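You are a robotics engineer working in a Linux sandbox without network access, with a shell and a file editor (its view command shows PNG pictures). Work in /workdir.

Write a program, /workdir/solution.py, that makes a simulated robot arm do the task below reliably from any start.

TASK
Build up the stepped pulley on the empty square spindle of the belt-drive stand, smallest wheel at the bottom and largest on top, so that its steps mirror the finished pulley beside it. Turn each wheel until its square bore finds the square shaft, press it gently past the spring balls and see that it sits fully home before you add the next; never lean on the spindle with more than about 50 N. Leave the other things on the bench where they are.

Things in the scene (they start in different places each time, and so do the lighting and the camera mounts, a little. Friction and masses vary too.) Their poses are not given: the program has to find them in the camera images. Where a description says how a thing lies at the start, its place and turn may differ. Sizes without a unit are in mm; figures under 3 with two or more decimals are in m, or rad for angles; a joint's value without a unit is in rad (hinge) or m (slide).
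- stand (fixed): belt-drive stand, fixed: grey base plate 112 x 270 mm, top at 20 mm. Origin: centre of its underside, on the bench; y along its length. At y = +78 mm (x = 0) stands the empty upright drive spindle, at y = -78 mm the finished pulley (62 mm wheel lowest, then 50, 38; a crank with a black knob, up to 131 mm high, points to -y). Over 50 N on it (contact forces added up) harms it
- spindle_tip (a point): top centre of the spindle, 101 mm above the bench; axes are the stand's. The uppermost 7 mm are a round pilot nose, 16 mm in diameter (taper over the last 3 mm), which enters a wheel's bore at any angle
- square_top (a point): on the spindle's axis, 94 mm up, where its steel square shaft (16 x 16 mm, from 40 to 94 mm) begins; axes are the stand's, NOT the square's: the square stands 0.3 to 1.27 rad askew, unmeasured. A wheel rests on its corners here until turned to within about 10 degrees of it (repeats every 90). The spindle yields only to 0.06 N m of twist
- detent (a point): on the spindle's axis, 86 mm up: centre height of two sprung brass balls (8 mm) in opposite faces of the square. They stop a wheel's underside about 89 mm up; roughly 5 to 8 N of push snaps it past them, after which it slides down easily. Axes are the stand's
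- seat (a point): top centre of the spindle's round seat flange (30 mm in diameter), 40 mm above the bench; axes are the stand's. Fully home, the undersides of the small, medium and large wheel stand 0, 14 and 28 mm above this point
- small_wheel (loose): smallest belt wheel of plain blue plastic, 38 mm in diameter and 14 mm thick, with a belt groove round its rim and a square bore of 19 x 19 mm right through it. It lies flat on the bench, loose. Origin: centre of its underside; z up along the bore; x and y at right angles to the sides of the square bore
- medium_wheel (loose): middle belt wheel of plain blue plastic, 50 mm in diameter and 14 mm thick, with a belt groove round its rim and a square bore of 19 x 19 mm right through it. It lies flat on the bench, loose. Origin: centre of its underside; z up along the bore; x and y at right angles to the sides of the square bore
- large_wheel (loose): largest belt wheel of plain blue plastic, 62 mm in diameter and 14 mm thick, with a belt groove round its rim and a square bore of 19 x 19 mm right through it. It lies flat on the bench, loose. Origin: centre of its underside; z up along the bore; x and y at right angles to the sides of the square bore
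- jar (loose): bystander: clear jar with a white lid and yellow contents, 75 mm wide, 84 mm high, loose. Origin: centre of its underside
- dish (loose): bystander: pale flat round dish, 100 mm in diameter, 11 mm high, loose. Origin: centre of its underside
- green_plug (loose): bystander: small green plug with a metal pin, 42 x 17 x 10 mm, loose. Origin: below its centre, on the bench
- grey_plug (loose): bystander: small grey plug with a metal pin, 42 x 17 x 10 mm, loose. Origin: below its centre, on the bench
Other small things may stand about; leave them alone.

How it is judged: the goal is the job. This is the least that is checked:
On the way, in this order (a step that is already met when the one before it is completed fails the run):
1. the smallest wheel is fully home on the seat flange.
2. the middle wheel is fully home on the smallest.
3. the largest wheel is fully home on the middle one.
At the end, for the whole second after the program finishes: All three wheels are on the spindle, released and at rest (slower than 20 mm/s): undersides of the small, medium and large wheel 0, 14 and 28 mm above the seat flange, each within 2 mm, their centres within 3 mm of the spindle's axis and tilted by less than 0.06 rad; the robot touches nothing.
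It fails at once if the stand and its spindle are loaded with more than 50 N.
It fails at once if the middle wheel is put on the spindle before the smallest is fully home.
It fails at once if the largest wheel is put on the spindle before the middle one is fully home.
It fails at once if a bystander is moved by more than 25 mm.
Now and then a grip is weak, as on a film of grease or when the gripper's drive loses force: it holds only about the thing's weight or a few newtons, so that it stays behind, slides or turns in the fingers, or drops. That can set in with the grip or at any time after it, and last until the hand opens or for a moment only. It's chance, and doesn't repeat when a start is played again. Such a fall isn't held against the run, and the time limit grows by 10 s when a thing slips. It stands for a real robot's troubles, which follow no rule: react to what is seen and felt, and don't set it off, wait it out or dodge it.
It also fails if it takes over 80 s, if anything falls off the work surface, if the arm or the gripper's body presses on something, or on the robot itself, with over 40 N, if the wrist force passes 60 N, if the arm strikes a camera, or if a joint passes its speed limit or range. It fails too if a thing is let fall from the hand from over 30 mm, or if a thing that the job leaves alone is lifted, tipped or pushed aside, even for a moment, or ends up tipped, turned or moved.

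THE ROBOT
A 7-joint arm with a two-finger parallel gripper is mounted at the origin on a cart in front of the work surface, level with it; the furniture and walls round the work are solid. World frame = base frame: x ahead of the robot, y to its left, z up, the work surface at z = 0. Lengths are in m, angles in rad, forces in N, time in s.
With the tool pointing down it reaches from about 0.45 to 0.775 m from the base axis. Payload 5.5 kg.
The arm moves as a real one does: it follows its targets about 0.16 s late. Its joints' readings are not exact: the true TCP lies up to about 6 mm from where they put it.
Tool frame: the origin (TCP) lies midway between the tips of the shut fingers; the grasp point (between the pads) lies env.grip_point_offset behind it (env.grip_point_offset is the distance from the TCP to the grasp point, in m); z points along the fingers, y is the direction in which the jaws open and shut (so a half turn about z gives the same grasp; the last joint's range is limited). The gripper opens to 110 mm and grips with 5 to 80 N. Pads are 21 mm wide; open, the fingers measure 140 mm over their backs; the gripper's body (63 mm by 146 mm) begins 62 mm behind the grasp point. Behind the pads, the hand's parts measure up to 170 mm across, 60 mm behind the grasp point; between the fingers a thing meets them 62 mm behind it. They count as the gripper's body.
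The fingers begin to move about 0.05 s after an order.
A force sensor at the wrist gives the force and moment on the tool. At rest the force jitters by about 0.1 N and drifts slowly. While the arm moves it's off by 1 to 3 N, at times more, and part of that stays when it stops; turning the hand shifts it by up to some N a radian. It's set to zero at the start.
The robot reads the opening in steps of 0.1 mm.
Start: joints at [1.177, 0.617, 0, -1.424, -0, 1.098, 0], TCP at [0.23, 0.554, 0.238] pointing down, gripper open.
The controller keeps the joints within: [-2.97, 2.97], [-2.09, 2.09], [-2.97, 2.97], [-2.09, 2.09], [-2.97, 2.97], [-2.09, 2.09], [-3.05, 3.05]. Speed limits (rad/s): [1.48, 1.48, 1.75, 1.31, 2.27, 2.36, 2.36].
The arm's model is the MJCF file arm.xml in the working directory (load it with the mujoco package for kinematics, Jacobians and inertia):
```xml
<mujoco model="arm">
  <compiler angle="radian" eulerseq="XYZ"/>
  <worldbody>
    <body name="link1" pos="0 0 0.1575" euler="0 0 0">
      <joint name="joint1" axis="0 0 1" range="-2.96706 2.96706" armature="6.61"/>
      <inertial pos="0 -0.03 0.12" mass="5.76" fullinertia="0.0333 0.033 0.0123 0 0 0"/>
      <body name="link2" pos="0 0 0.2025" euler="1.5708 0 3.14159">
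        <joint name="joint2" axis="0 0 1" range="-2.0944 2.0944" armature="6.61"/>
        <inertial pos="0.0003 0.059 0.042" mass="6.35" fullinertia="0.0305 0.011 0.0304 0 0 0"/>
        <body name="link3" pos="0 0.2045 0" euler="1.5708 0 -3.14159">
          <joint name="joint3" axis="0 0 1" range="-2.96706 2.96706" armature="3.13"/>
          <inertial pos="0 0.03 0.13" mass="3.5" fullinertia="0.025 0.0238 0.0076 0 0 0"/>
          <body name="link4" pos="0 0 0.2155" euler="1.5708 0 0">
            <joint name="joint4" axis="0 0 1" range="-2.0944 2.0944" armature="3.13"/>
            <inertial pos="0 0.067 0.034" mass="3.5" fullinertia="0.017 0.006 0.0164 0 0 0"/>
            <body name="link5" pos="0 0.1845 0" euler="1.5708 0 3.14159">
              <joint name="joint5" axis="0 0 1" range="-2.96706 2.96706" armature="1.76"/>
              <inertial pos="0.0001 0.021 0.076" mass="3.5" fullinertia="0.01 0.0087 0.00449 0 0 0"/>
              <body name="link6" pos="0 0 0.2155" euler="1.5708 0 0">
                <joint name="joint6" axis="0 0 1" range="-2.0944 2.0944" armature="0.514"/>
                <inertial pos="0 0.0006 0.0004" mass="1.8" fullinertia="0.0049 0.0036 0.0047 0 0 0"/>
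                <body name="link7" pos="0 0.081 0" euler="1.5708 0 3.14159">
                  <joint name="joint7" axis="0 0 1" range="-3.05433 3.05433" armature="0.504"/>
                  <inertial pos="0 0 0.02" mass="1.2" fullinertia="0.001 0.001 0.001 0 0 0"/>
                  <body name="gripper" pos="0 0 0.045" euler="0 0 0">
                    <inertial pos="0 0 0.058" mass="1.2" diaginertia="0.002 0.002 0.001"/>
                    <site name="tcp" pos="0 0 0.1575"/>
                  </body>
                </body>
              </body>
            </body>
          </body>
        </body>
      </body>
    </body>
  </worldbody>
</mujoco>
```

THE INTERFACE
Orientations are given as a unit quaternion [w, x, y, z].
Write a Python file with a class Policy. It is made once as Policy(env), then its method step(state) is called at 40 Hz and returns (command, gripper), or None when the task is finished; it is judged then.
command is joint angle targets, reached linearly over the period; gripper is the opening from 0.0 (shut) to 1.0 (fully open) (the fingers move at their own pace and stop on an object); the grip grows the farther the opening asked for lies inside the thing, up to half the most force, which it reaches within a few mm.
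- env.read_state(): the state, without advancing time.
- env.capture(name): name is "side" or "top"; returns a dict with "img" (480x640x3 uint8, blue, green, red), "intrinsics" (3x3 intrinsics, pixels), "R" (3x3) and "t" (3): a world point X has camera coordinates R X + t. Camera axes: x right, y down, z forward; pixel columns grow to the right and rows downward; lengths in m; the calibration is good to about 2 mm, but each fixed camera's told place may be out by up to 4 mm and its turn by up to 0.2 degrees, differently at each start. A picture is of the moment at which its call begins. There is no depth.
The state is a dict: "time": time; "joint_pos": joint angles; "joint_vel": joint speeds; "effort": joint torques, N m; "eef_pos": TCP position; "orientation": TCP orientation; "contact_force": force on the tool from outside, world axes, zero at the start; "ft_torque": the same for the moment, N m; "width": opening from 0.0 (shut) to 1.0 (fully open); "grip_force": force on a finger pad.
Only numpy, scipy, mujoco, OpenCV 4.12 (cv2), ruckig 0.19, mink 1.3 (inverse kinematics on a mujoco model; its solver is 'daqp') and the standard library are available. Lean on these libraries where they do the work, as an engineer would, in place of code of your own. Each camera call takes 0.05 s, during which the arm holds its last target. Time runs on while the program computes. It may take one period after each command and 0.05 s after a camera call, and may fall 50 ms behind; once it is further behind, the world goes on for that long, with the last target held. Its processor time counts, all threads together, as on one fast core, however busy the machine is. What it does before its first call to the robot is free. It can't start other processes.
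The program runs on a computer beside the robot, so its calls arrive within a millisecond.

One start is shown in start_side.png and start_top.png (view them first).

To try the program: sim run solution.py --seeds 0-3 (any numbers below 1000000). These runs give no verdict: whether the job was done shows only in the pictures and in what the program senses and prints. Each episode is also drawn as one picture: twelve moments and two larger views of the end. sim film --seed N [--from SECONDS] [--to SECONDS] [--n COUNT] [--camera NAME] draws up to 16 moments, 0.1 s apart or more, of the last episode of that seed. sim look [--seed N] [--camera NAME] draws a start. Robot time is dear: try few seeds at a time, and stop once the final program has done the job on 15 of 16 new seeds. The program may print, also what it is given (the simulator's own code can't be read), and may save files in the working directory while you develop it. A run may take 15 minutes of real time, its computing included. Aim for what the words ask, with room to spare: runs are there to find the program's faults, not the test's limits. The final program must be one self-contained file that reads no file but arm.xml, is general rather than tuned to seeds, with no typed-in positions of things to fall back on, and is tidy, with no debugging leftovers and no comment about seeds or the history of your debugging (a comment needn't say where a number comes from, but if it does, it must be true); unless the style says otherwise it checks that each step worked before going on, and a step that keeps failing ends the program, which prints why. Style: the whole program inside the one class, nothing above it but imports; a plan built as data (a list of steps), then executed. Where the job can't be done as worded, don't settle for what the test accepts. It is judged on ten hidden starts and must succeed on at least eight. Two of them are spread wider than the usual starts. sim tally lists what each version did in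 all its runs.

View /workdir/start_side.png

View /workdir/start_top.png

```bash
cd /workdir; ls -la; sim --help; sim run --help; sim look --help; sim film --help; nproc; python -V
```

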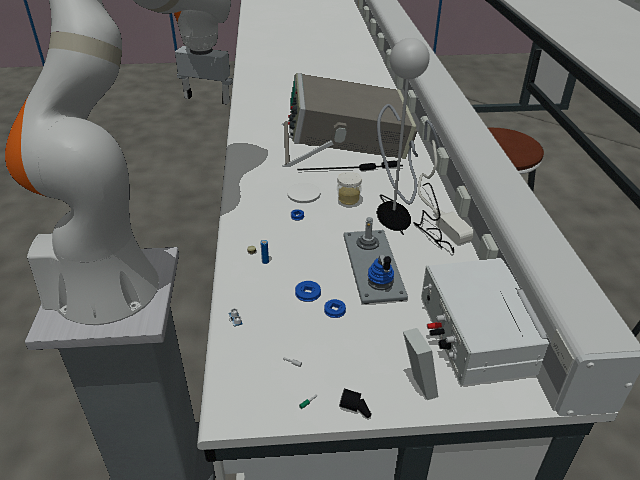

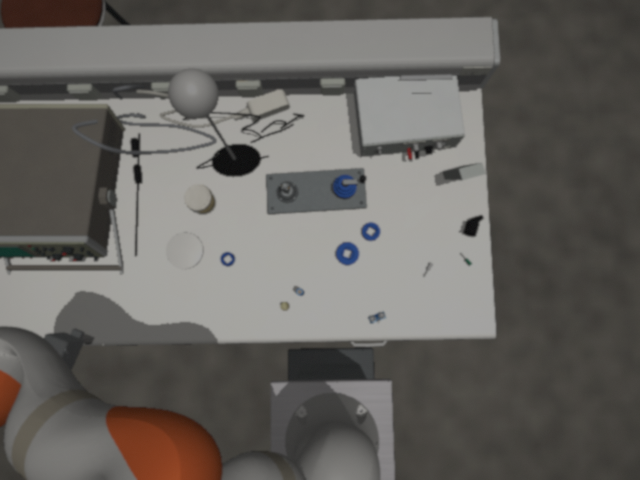

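```text
total 700
drwxr-xr-x  3 agent agent   4096 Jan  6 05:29 .
drwxr-xr-x 23 root  root    4096 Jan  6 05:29 ..
-rw-r--r--  1 agent agent   2241 Jan  1  1970 arm.xml
drwxr-xr-x  2 agent agent   4096 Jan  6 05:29 pics
-rw-r--r--  1 agent agent 413270 Jan  1  1970 start_side.png
-rw-r--r--  1 agent agent 285035 Jan  1  1970 start_top.png
usage: sim [-h] {run,look,film,tally} ...

positional arguments:
  {run,look,film,tally}

options:
  -h, --help            show this help message and exit
usage: sim run [-h] [--seeds SEEDS] [--film] program

positional arguments:
  program

options:
  -h, --help     show this help message and exit
  --seeds SEEDS
  --film
usage: sim look [-h] [--seed SEED] [--camera CAMERA]

options:
  -h, --help       show this help message and exit
  --seed SEED
  --camera CAMERA
usage: sim film [-h] [--seed SEED] [--from START] [--to STOP] [--n N]
                [--camera CAMERA]

options:
  -h, --help       show this help message and exit
  --seed SEED
  --from START
  --to STOP
  --n N
  --camera CAMERA
4
Python 3.13.15
```

```bash
cd /workdir; for s in 1 2 3 4 5 6; do sim look --seed $s; done; ls pics; sim tally
```

```text
picture: /workdir/pics/look_1.png
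picture: /workdir/pics/look_2.png
picture: /workdir/pics/look_3.png
picture: /workdir/pics/look_4.png
picture: /workdir/pics/look_5.png
picture: /workdir/pics/look_6.png
look_1.png
look_2.png
look_3.png
look_4.png
look_5.png
look_6.png
no runs yet
```

View /workdir/pics/look_1.png

```bash
cd /workdir; python -c "
import cv2
print(cv2.imread('pics/look_1.png').shape)"
```

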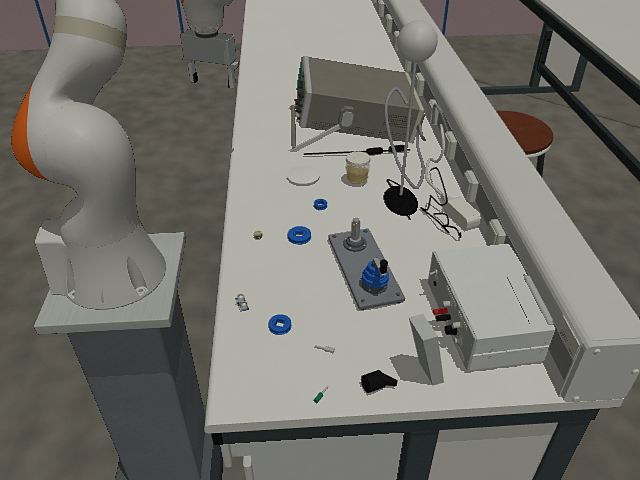

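```text
(480, 640, 3)
```

```bash
cd /workdir; mkdir -p data; cat > grab.py <<'E'
import numpy as np, pickle, time, os
class Policy:
    def __init__(s, env):
        s.env=env
    def step(s, st):
        d={n:[s.env.capture(n) for _ in range(2)] for n in ('side','top')}
        d['st']=st; d['gpo']=s.env.grip_point_offset
        k=len(os.listdir('data'))
        pickle.dump(d,open(f'data/g{k}.pkl','wb'))
        print(k, d['gpo'], st)
        for n in ('side','top'):
            c=d[n][0]; print(n,c['intrinsics'][0,0],(-c['R'].T@c['t']).round(3), c['R'][2].round(3))
        return None
E
sim run grab.py --seeds 0-11 2>&1 | cut -c1-900 | head -90; ls data
```

```text
seed 0: ran (1.5 s)
  peaks (forces smoothed over 0.04 s; joint_speed as a share of its limit): {'wrist_N': 0.03, 'joint_speed': 0.0}
  printed:
    3 0.0125 {'time': 0.0, 'joint_pos': array([ 1.17699810e+00,  6.17299151e-01,  3.66276646e-06, -1.42439881e+00,
           -6.10197473e-08,  1.09829316e+00,  3.61760396e-06]), 'joint_vel': array([-0.00072587, -0.00034829, -0.00055272, -0.00018187,  0.0003194 ,
            0.00115777,  0.00012873]), 'effort': array([-4.68908217e-03, -6.01820316e+01, -4.16929414e-01,  2.47851415e+01,
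           -6.12811030e-01, -1.38688398e-02,  4.18486084e-03]), 'eef_pos': array([0.23022827, 0.55410213, 0.23751118]), 'orientation': array([ 6.65482674e-04, -5.55112768e-01,  8.31774713e-01,  4.45377455e-04]), 'contact_force': array([0., 0., 0.]), 'ft_torque': array([-0.00232322, -0.00150274, -0.00349449]), 'grip_force': 0.0, 'width': 1.0004343891402716}
    side 568.8184208154103 [ 0.412 -1.069  0.916] [ 0.061  0.791 -0.608]
    top 520.4470762684908 [0.368 0.036 1.393] [ 0.11  -0.002 -0.994]
seed 1: ran (1.5 s)
  peaks (forces smoothed over 0.04 s; joint_speed as a share of its limit): {'wrist_N': 0.03, 'joint_speed': 0.0}
  printed:
    0 0.0125 {'time': 0.0, 'joint_pos': array([ 1.17700043e+00,  6.17301287e-01,  4.11948180e-07, -1.42440113e+00,
            5.97465520e-07,  1.09829933e+00, -9.89832647e-07]), 'joint_vel': array([-6.24461249e-04, -9.07381249e-05,  7.70391832e-04,  4.18076724e-04,
            4.06457502e-04,  6.31366750e-04,  3.27418851e-04]), 'effort': array([-4.08445225e-03, -6.01775326e+01, -4.14766570e-01,  2.47904971e+01,
           -6.08803360e-01, -1.21409006e-02,  4.11441827e-03]), 'eef_pos': array([0.23022732, 0.55409918, 0.23750907]), 'orientation': array([ 6.61425587e-04, -5.55114429e-01,  8.31773609e-01,  4.41888922e-04]), 'contact_force': array([0., 0., 0.]), 'ft_torque': array([ 0.00344839, -0.00788977,  0.00233427]), 'grip_force': 0.0, 'width': 1.0004343891402716}
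    side 568.8184208154103 [ 0.43  -1.063  0.939] [ 0.048  0.774 -0.631]
    top 520.4470762684908 [0.37  0.025 1.39 ] [ 0.086 -0.008 -0.996]
seed 2: ran (1.5 s)
  peaks (forces smoothed over 0.04 s; joint_speed as a share of its limit): {'wrist_N': 0.03, 'joint_speed': 0.0}
  printed:
    1 0.0125 {'time': 0.0, 'joint_pos': array([ 1.17700357e+00,  6.17301367e-01,  1.91116766e-06, -1.42439902e+00,
           -1.93863125e-06,  1.09830120e+00,  5.63654492e-07]), 'joint_vel': array([ 0.00039994,  0.00018596,  0.00043723, -0.00068746,  0.00032085,
            0.00027751,  0.00011305]), 'effort': array([-4.77024623e-03, -6.01816621e+01, -4.21490713e-01,  2.47850924e+01,
           -6.11578476e-01, -1.35634977e-02, -6.81541488e-04]), 'eef_pos': array([0.23022557, 0.55410038, 0.23750977]), 'orientation': array([ 6.61874096e-04, -5.55116076e-01,  8.31772511e-01,  4.41354707e-04]), 'contact_force': array([0., 0., 0.]), 'ft_torque': array([ 0.00086847,  0.00453084, -0.00246767]), 'grip_force': 0.0, 'width': 1.0004343891402716}
    side 568.8184208154103 [ 0.434 -1.07   0.934] [ 0.057  0.796 -0.602]
    top 520.4470762684908 [0.355 0.018 1.417] [ 0.106  0.002 -0.994]
seed 3: ran (1.5 s)
  peaks (forces smoothed over 0.04 s; joint_speed as a share of its limit): {'wrist_N': 0.03, 'joint_speed': 0.0}
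  printed:
    2 0.0125 {'time': 0.0, 'joint_pos': array([ 1.17700131e+00,  6.17300947e-01, -4.17043931e-07, -1.42439929e+00,
            3.73477476e-06,  1.09829810e+00,  1.29869227e-06]), 'joint_vel': array([ 3.79391974e-05,  3.22831314e-04, -1.15235218e-04, -5.25986291e-04,
           -1.51407485e-05, -3.17003755e-04,  2.26086949e-05]), 'effort': array([-2.02567398e-04, -6.01797409e+01, -4.19141824e-01,  2.47809837e+01,
           -6.11695442e-01, -1.09521531e-02,  5.05338316e-03]), 'eef_pos': array([0.23022701, 0.55410066, 0.23750993]), 'orientation': array([ 6.62198993e-04, -5.55112968e-01,  8.31774583e-01,  4.43797789e-04]), 'contact_force': array([0., 0., 0.]), 'ft_torque': array([-0.00229506, -0.00319054, -0.00487889]), 'grip_force': 0.0, 'width': 1.0004343891402716}
    side 568.8184208154103 [ 0.412 -1.073  0.93 ] [ 0.07   0.787 -0.613]
    top 520.4470762684908 [0.37  0.017 1.412] [ 0.093  0.004 -0.996]
seed 4: ran (1.5 s)
  peaks (forces smoothed over 0.04 s; joint_speed as a share of its limit): {'wrist_N': 0.03, 'joint_speed': 0.0}
  printed:
    4 0.0125 {'time': 0.0, 'joint_pos': array([ 1.17700098e+00,  6.17301385e-01,  1.25292661e-06, -1.42439742e+00,
            1.08371583e-06,  1.09829794e+00, -3.75975882e-06]), 'joint_vel': array([-2.32882252e-04, -3.69037348e-04, -2.96756997e-04, -1.83134654e-05,
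            2.50838185e-04, -3.39599750e-05,  2.08105945e-05]), 'effort': array([-3.15569448e-03, -6.01853032e+01, -4.20785912e-01,  2.47859175e+01,
           -6.13742102e-01, -7.64062835e-03, -1.77142871e-03]), 'eef_pos': array([0.23022727, 0.55410148, 0.23751033]), 'orientation': array([ 6.63248408e-04, -5.55116002e-01,  8.31772558e-01,  4.43657707e-04]), 'contact_force': array([0., 0., 0.]), 'ft_torque': array([ 0.00906214, -0.00650881,  0.0097317 ]), 'grip_force': 0.0, 'width': 1.0004343891402716}
    side 568.8184208154103 [ 0.419 -1.061  0.94 ] [ 0.068  0.783 -0.618]
    top 520.4470762684908 [0.372 0.023 1.388] [ 0.112 -0.009 -0.994]
seed 5: ran (1.5 s)
  peaks (forces smoothed over 0.04 s; joint_speed as a share of its limit): {'wrist_N': 0.03, 'joint_speed': 0.0}
  printed:
    5 0.0125 {'time': 0.0, 'joint_pos': array([ 1.17700149e+00,  6.17298913e-01,  6.46810350e-07, -1.42440284e+00,
            1.52653069e-06,  1.09829501e+00, -4.46577361e-06]), 'joint_vel': array([-0.00037252, -0.00067581,  0.00023251, -0.00019268,  0.00029055,
           -0.00076971, -0.00038127]), 'effort': array([-1.27916417e-03, -6.01863960e+01, -4.16662488e-01,  2.47789128e+01,
           -6.14553961e-01, -1.46808222e-02,  6.02084321e-03]), 'eef_pos': array([0.23022667, 0.55410022, 0.23750988]), 'orientation': array([ 6.63226801e-04, -5.55116216e-01,  8.31772415e-01,  4.43669169e-04]), 'contact_force': array([0., 0., 0.]), 'ft_torque': array([-0.00076585,  0.00204995,  0.00328609]), 'grip_force': 0.0, 'width': 1.0004343891402716}
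    side 568.8184208154103 [ 0.442 -1.073  0.924] [ 0.038  0.797 -0.603]
    top 520.4470762684908 [0.346 0.024 1.417] [ 0.118 -0.004 -0.993]
seed 6: ran (1.5 s)
  peaks (forces smoothed over 0.04 s; joint_speed as a share of its limit): {'wrist_N': 0.03, 'joint_speed': 0.0}
  printed:
    6 0.0125 {'time': 0.0, 'joint_pos': array([ 1.17699789e+00,  6.17298531e-01,  5.62615176e-07, -1.42440029e+00,
           -2.71330200e-06,  1.09830080e+00, -4.32623085e-07]), 'joint_vel': array([ 1.33464384e-05, -4.23327604e-04, -1.99682120e-04,  3.29830937e-05,
            1.26009356e-04, -7.63298617e-05,  8.64862188e-05]), 'effort': array([ 6.59693562e-04, -6.01777657e+01, -4.16737411e-01,  2.47859486e+01,
           -6.16541964e-01, -1.12573596e-02,  9.73289668e-04]), 'eef_pos': array([0.23022954, 0.55409859, 0.23751102]), 'orientation': array([ 6.63104802e-04, -5.55113817e-01,  8.31774017e-01,  4.41288288e-04]), 'contact_force': array([0., 0., 0.]), 'ft_torque': array([0.00398683, 0.00145085, 0.00184912]), 'grip_force': 0.0, 'width': 1.0004343891402716}
    side 568.8184208154103 [ 0.416 -1.076  0.939] [ 0.062  0.789 -0.611]
    top 520.4470762684908 [0.354 0.004 1.416] [ 0.103  0.006 -0.995]
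seed 7: ran (1.5 s)
  peaks (forces smoothed over 0.04 s; joint_speed as a share of its limit): {'wrist_N': 0.03, 'joint_speed': 0.0}
  printed:
    7 0.0125 {'time': 0.0, 'joint_pos': array([ 1.17699875e+00,  6.17301465e-01,  6.59449040e-08, -1.42440374e+00,
            1.10250698e-06,  1.09829577e+00, -5.55150670e-07]), 'joint_vel': array([-9.78343425e-07, -1.98897129e-07,  5.90735602e-04, -5.79321289e-04,
            2.40414484e-04,  3.76271761e-04, -2.38889599e-04]), 'effort': array([ 4.54246221e-03, -6.01847818e+01, -4.24219977e-01,  2.47901119e+01,
           -6.14072896e-01, -1.87057457e-02,  4.51552935e-03]), 'eef_pos': array([0.23022823, 0.55409856, 0.23750803]), 'orientation': array([ 6.61677571e-04, -5.55113334e-01,  8.31774340e-01,  4.42206404e-04]), 'contact_force': array([0., 0., 0.]), 'ft_torque': array([-0.00486662,  0.0032591 ,  0.00882912]), 'grip_force': 0.0, 'width': 1.0004343891402716}
    side 568.8184208154103 [ 0.414 -1.089  0.909] [ 0.06   0.801 -0.595]
    top 520.4470762684908 [0.372 0.035 1.386] [ 0.091 -0.027 -0.995]
seed 8: ran (1.5 s)
  peaks (forces smoothed over 0.04 s; joint_speed as a share of its limit): {'wrist_N': 0.03, 'joint_speed': 0.0}
  printed:
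    8 0.0125 {'time': 0.0, 'joint_pos': array([ 1.17700058e+00,  6.17299861e-01, -3.59225785e-06, -1.42439771e+00,
            2.69984802e-06,  1.09830153e+00,  1.69358313e-06]), 'joint_vel': array([-4.67873442e-06, -5.27698649e-05,  3.44141825e-05, -1.41287434e-05,
            1.80077153e-04, -3.99160887e-04, -5.72973129e-04]), 'effort': array([ 4.41879500e-03, -6.01858075e+01, -4.19989015e-01,  2.47804801e+01,
           -6.10707843e-01, -1.31498449e-02,  2.84023648e-04]), 'eef_pos': array([0.23022926, 0.55409961, 0.23751114]), 'orientation': array([ 6.62648873e-04, -5.55111620e-01,  8.31775484e-01,  4.42437630e-04]), 'contact_force': array([0., 0., 0.]), 'ft_torque': array([-0.00099686,  0.00536168, -0.00570228]), 'grip_force': 0.0, 'width': 1.0004343891402716}
    side 568.8184208154103 [ 0.441 -1.059  0.932] [ 0.059  0.779 -0.625]
    top 520.4470762684908 [0.345 0.031 1.407] [ 0.121 -0.014 -0.992]
seed 9: ran (1.5 s)
  peaks (forces smoothed over 0.04 s; joint_speed as a share of its limit): {'wrist_N': 0.03, 'joint_speed': 0.0}
  printed:
    9 0.0125 {'time': 0.0, 'joint_pos': array([ 1.17700339e+00,  6.17297999e-01,  4.27202796e-06, -1.42439486e+00,
           -2.59692856e-06,  1.09829965e+00,  4.42984093e-07]), 'joint_vel': array([-2.39834112e-04, -1.05334062e-04,  1.38141267e-04, -5.10566443e-04,
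           -1.36982820e-05,  1.85306063e-04,  1.27992693e-04]), 'effort': array([-6.81125243e-03, -6.01856626e+01, -4.13219942e-01,  2.47861893e+01,
           -6.14867331e-01, -1.65268716e-02, -2.25440043e-03]), 'eef_pos': array([0.23022567, 0.55410336, 0.23751328]), 'orientation': array([ 6.65433359e-04, -5.55116971e-01,  8.31771909e-01,  4.44199854e-04]), 'contact_force': array([0., 0., 0.]), 'ft_torque': array([ 0.00189544,  0.00560321, -0.00032606]), 'grip_force': 0.0, 'width': 1.0004343891402716}
    side 568.8184208154103 [ 0.431 -1.089  0.924] [ 0.057  0.797 -0.601]
    top 520.4470762684908 [0.342 0.018 1.413] [ 0.121  0.014 -0.993]
g0.pkl
g1.pkl
g10.pkl
g11.pkl
g2.pkl
g3.pkl
g4.pkl
g5.pkl
g6.pkl
g7.pkl
g8.pkl
g9.pkl
```

```bash
cd /workdir; cat > ortho.py <<'E'
import numpy as np, pickle, cv2
def ortho(c,z,x0=.35,x1=.85,y0=-.35,y1=.45,res=.001):
    xs=np.arange(x1,x0,-res); ys=np.arange(y1,y0,-res)
    X,Y=np.meshgrid(xs,ys,indexing='ij')
    P=np.stack([X,Y,np.full_like(X,z)],-1)@c['R'].T+c['t']
    P=P@c['intrinsics'].T
    return cv2.remap(c['img'],(P[...,0]/P[...,2]).astype('f4'),(P[...,1]/P[...,2]).astype('f4'),cv2.INTER_CUBIC)
if __name__=='__main__':
    ims=[ortho(pickle.load(open(f'data/g{k}.pkl','rb'))['top'][0],.014,res=.0015) for k in range(12)]
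    cv2.imwrite('pics/o.png',np.vstack([np.hstack(ims[i:i+3]) for i in range(0,12,3)]))
    d=pickle.load(open('data/g3.pkl','rb'))
    a=cv2.resize(d['side'][0]['img'][170:350,230:450],None,fx=5,fy=5,interpolation=cv2.INTER_NEAREST)
    b=cv2.resize(d['top'][0]['img'][140:320,190:410],None,fx=5,fy=5,interpolation=cv2.INTER_NEAREST)
    cv2.imwrite('pics/z.png',np.hstack([a,b]))
    print(d['side'][0]['intrinsics'],d['top'][0]['intrinsics'])
    for n in ('side','top'): print((d[n][0]['img'].astype(float)-d[n][1]['img']).std())
E
python ortho.py
```

View /workdir/pics/o.png

View /workdir/pics/z.png

```text
[[568.81842082   0.         315.60192232]
 [  0.         568.81842082 240.46549911]
 [  0.           0.           1.        ]] [[520.44707627   0.         324.1586322 ]
 [  0.         520.44707627 237.27547335]
 [  0.           0.           1.        ]]
1.4177657260863377
0.7748704417409308
```

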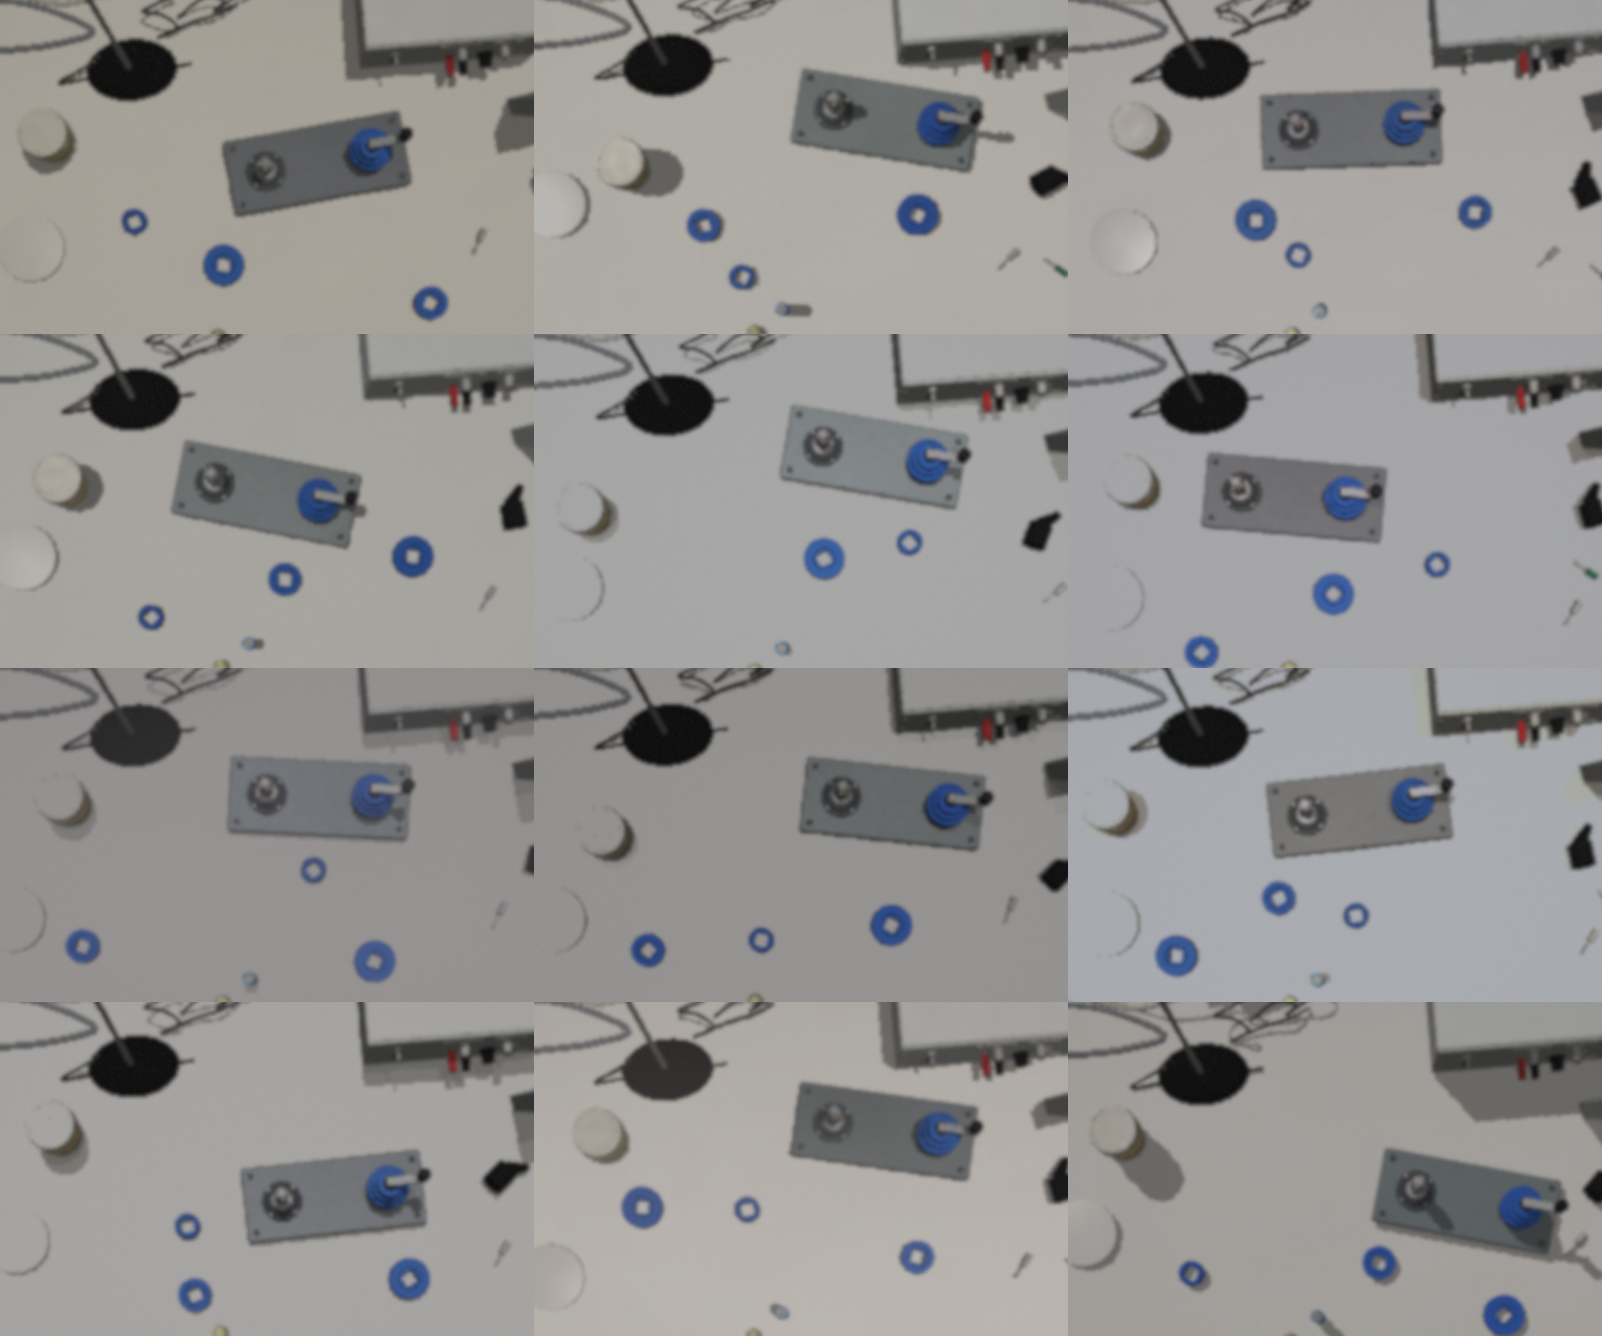

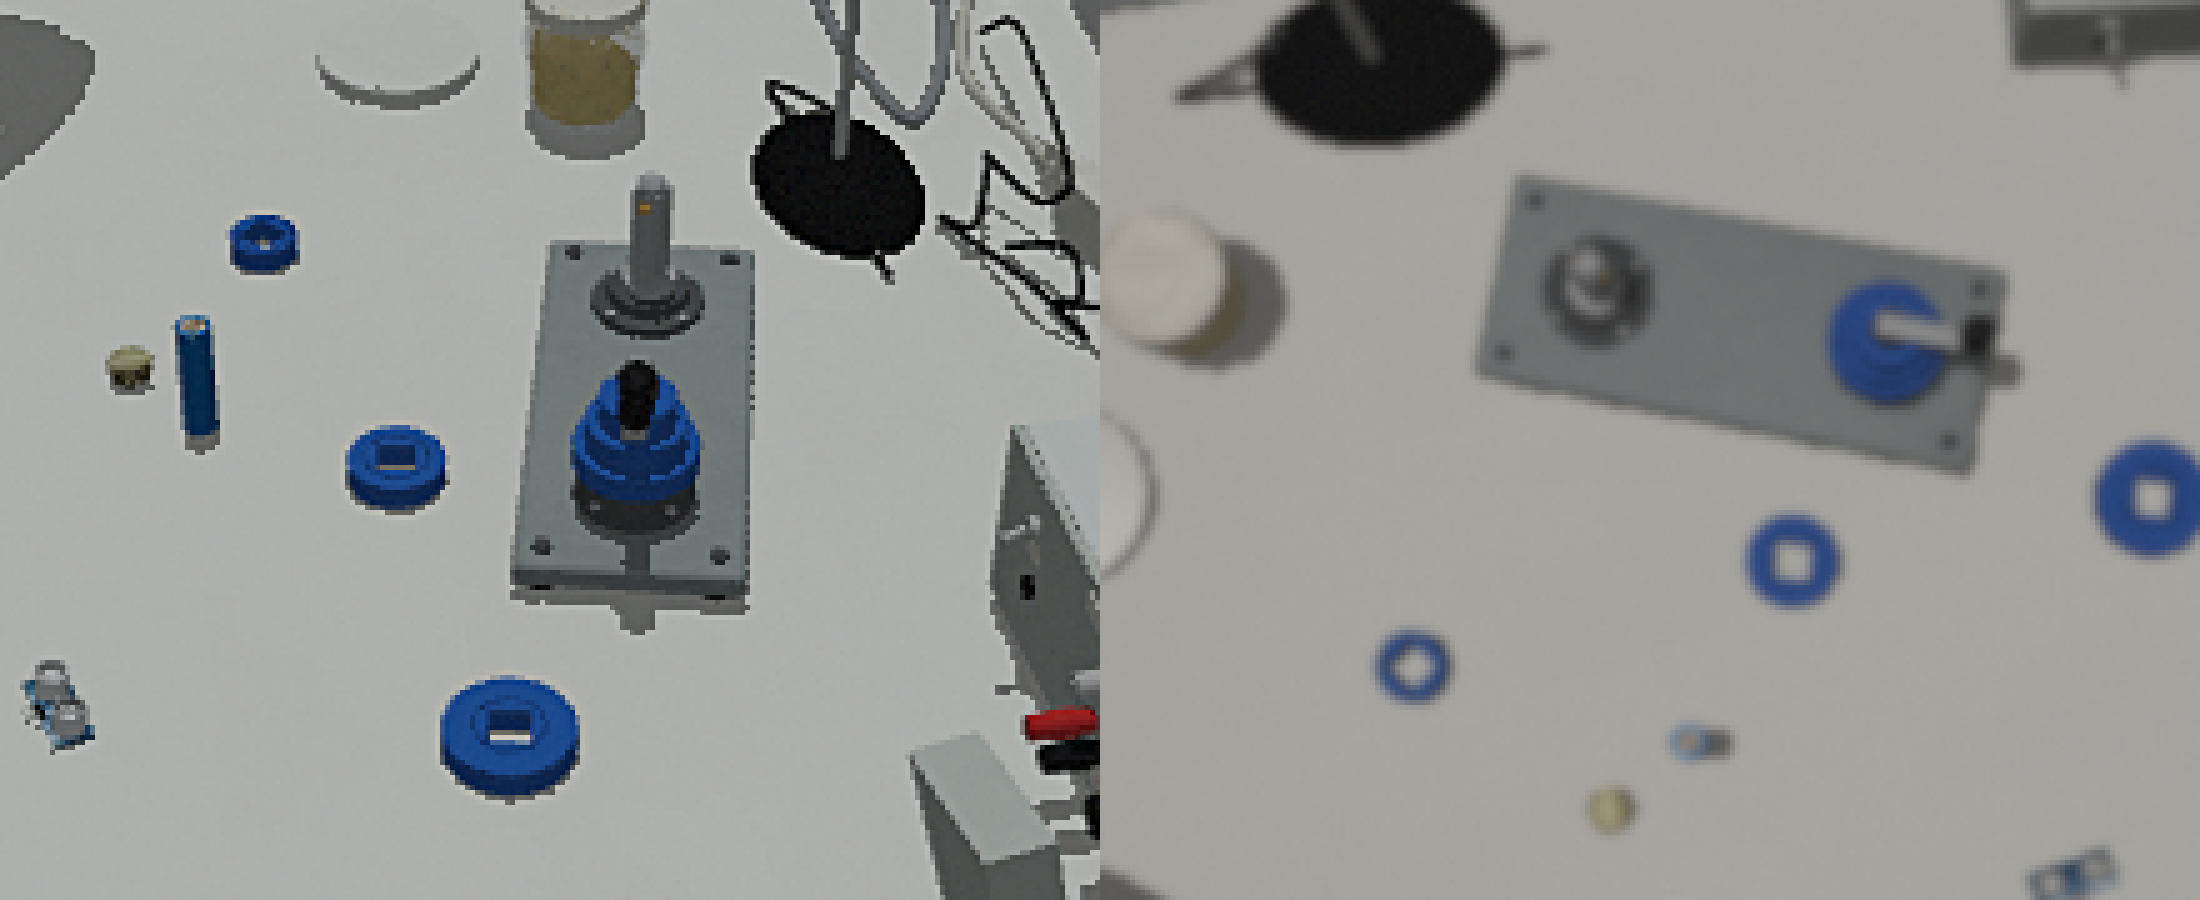

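```bash
cd /workdir; cat > t1.py <<'E'
import numpy as np, pickle, cv2
ims=[]
for k in range(12):
    c=pickle.load(open(f'data/g{k}.pkl','rb'))['side'][0]
    p=c['intrinsics']@(c['R']@[.65,0,.03]+c['t']); u,v=(p[:2]/p[2]).astype(int)
    ims.append(cv2.resize(c['img'][v-65:v+65,u-55:u+55],None,fx=4,fy=4,interpolation=cv2.INTER_NEAREST))
cv2.imwrite('pics/o.png',np.vstack([np.hstack(ims[i:i+4]) for i in range(0,12,4)]))
d=pickle.load(open('data/g3.pkl','rb'))
def tri(a,b):
    A=0;B=0
    for c,p in ((d['side'][0],a),(d['top'][0],b)):
        o=-c['R'].T@c['t']; r=c['R'].T@np.linalg.solve(c['intrinsics'],[*p,1]); r/=np.linalg.norm(r)
        M=np.eye(3)-np.outer(r,r); A=A+M; B=B+M@o
    return np.linalg.solve(A,B)
print('ball',tri((409,58),(193,93)),'base',tri((394,215),(236,160)),'batt',tri((265,241),(299,290)),'box',tri((425,266),(361,145)), 'upright', tri((413,337),(475,171)))
E
python t1.py
```

View /workdir/pics/o.png

```text
ball [0.75765046 0.29091291 0.41700217] base [ 0.74886438  0.28453553 -0.04927838] batt [0.37634597 0.09877236 0.02905463] box [ 0.75620878 -0.06215667  0.04613862] upright [ 0.66378256 -0.34197978  0.11445789]
```

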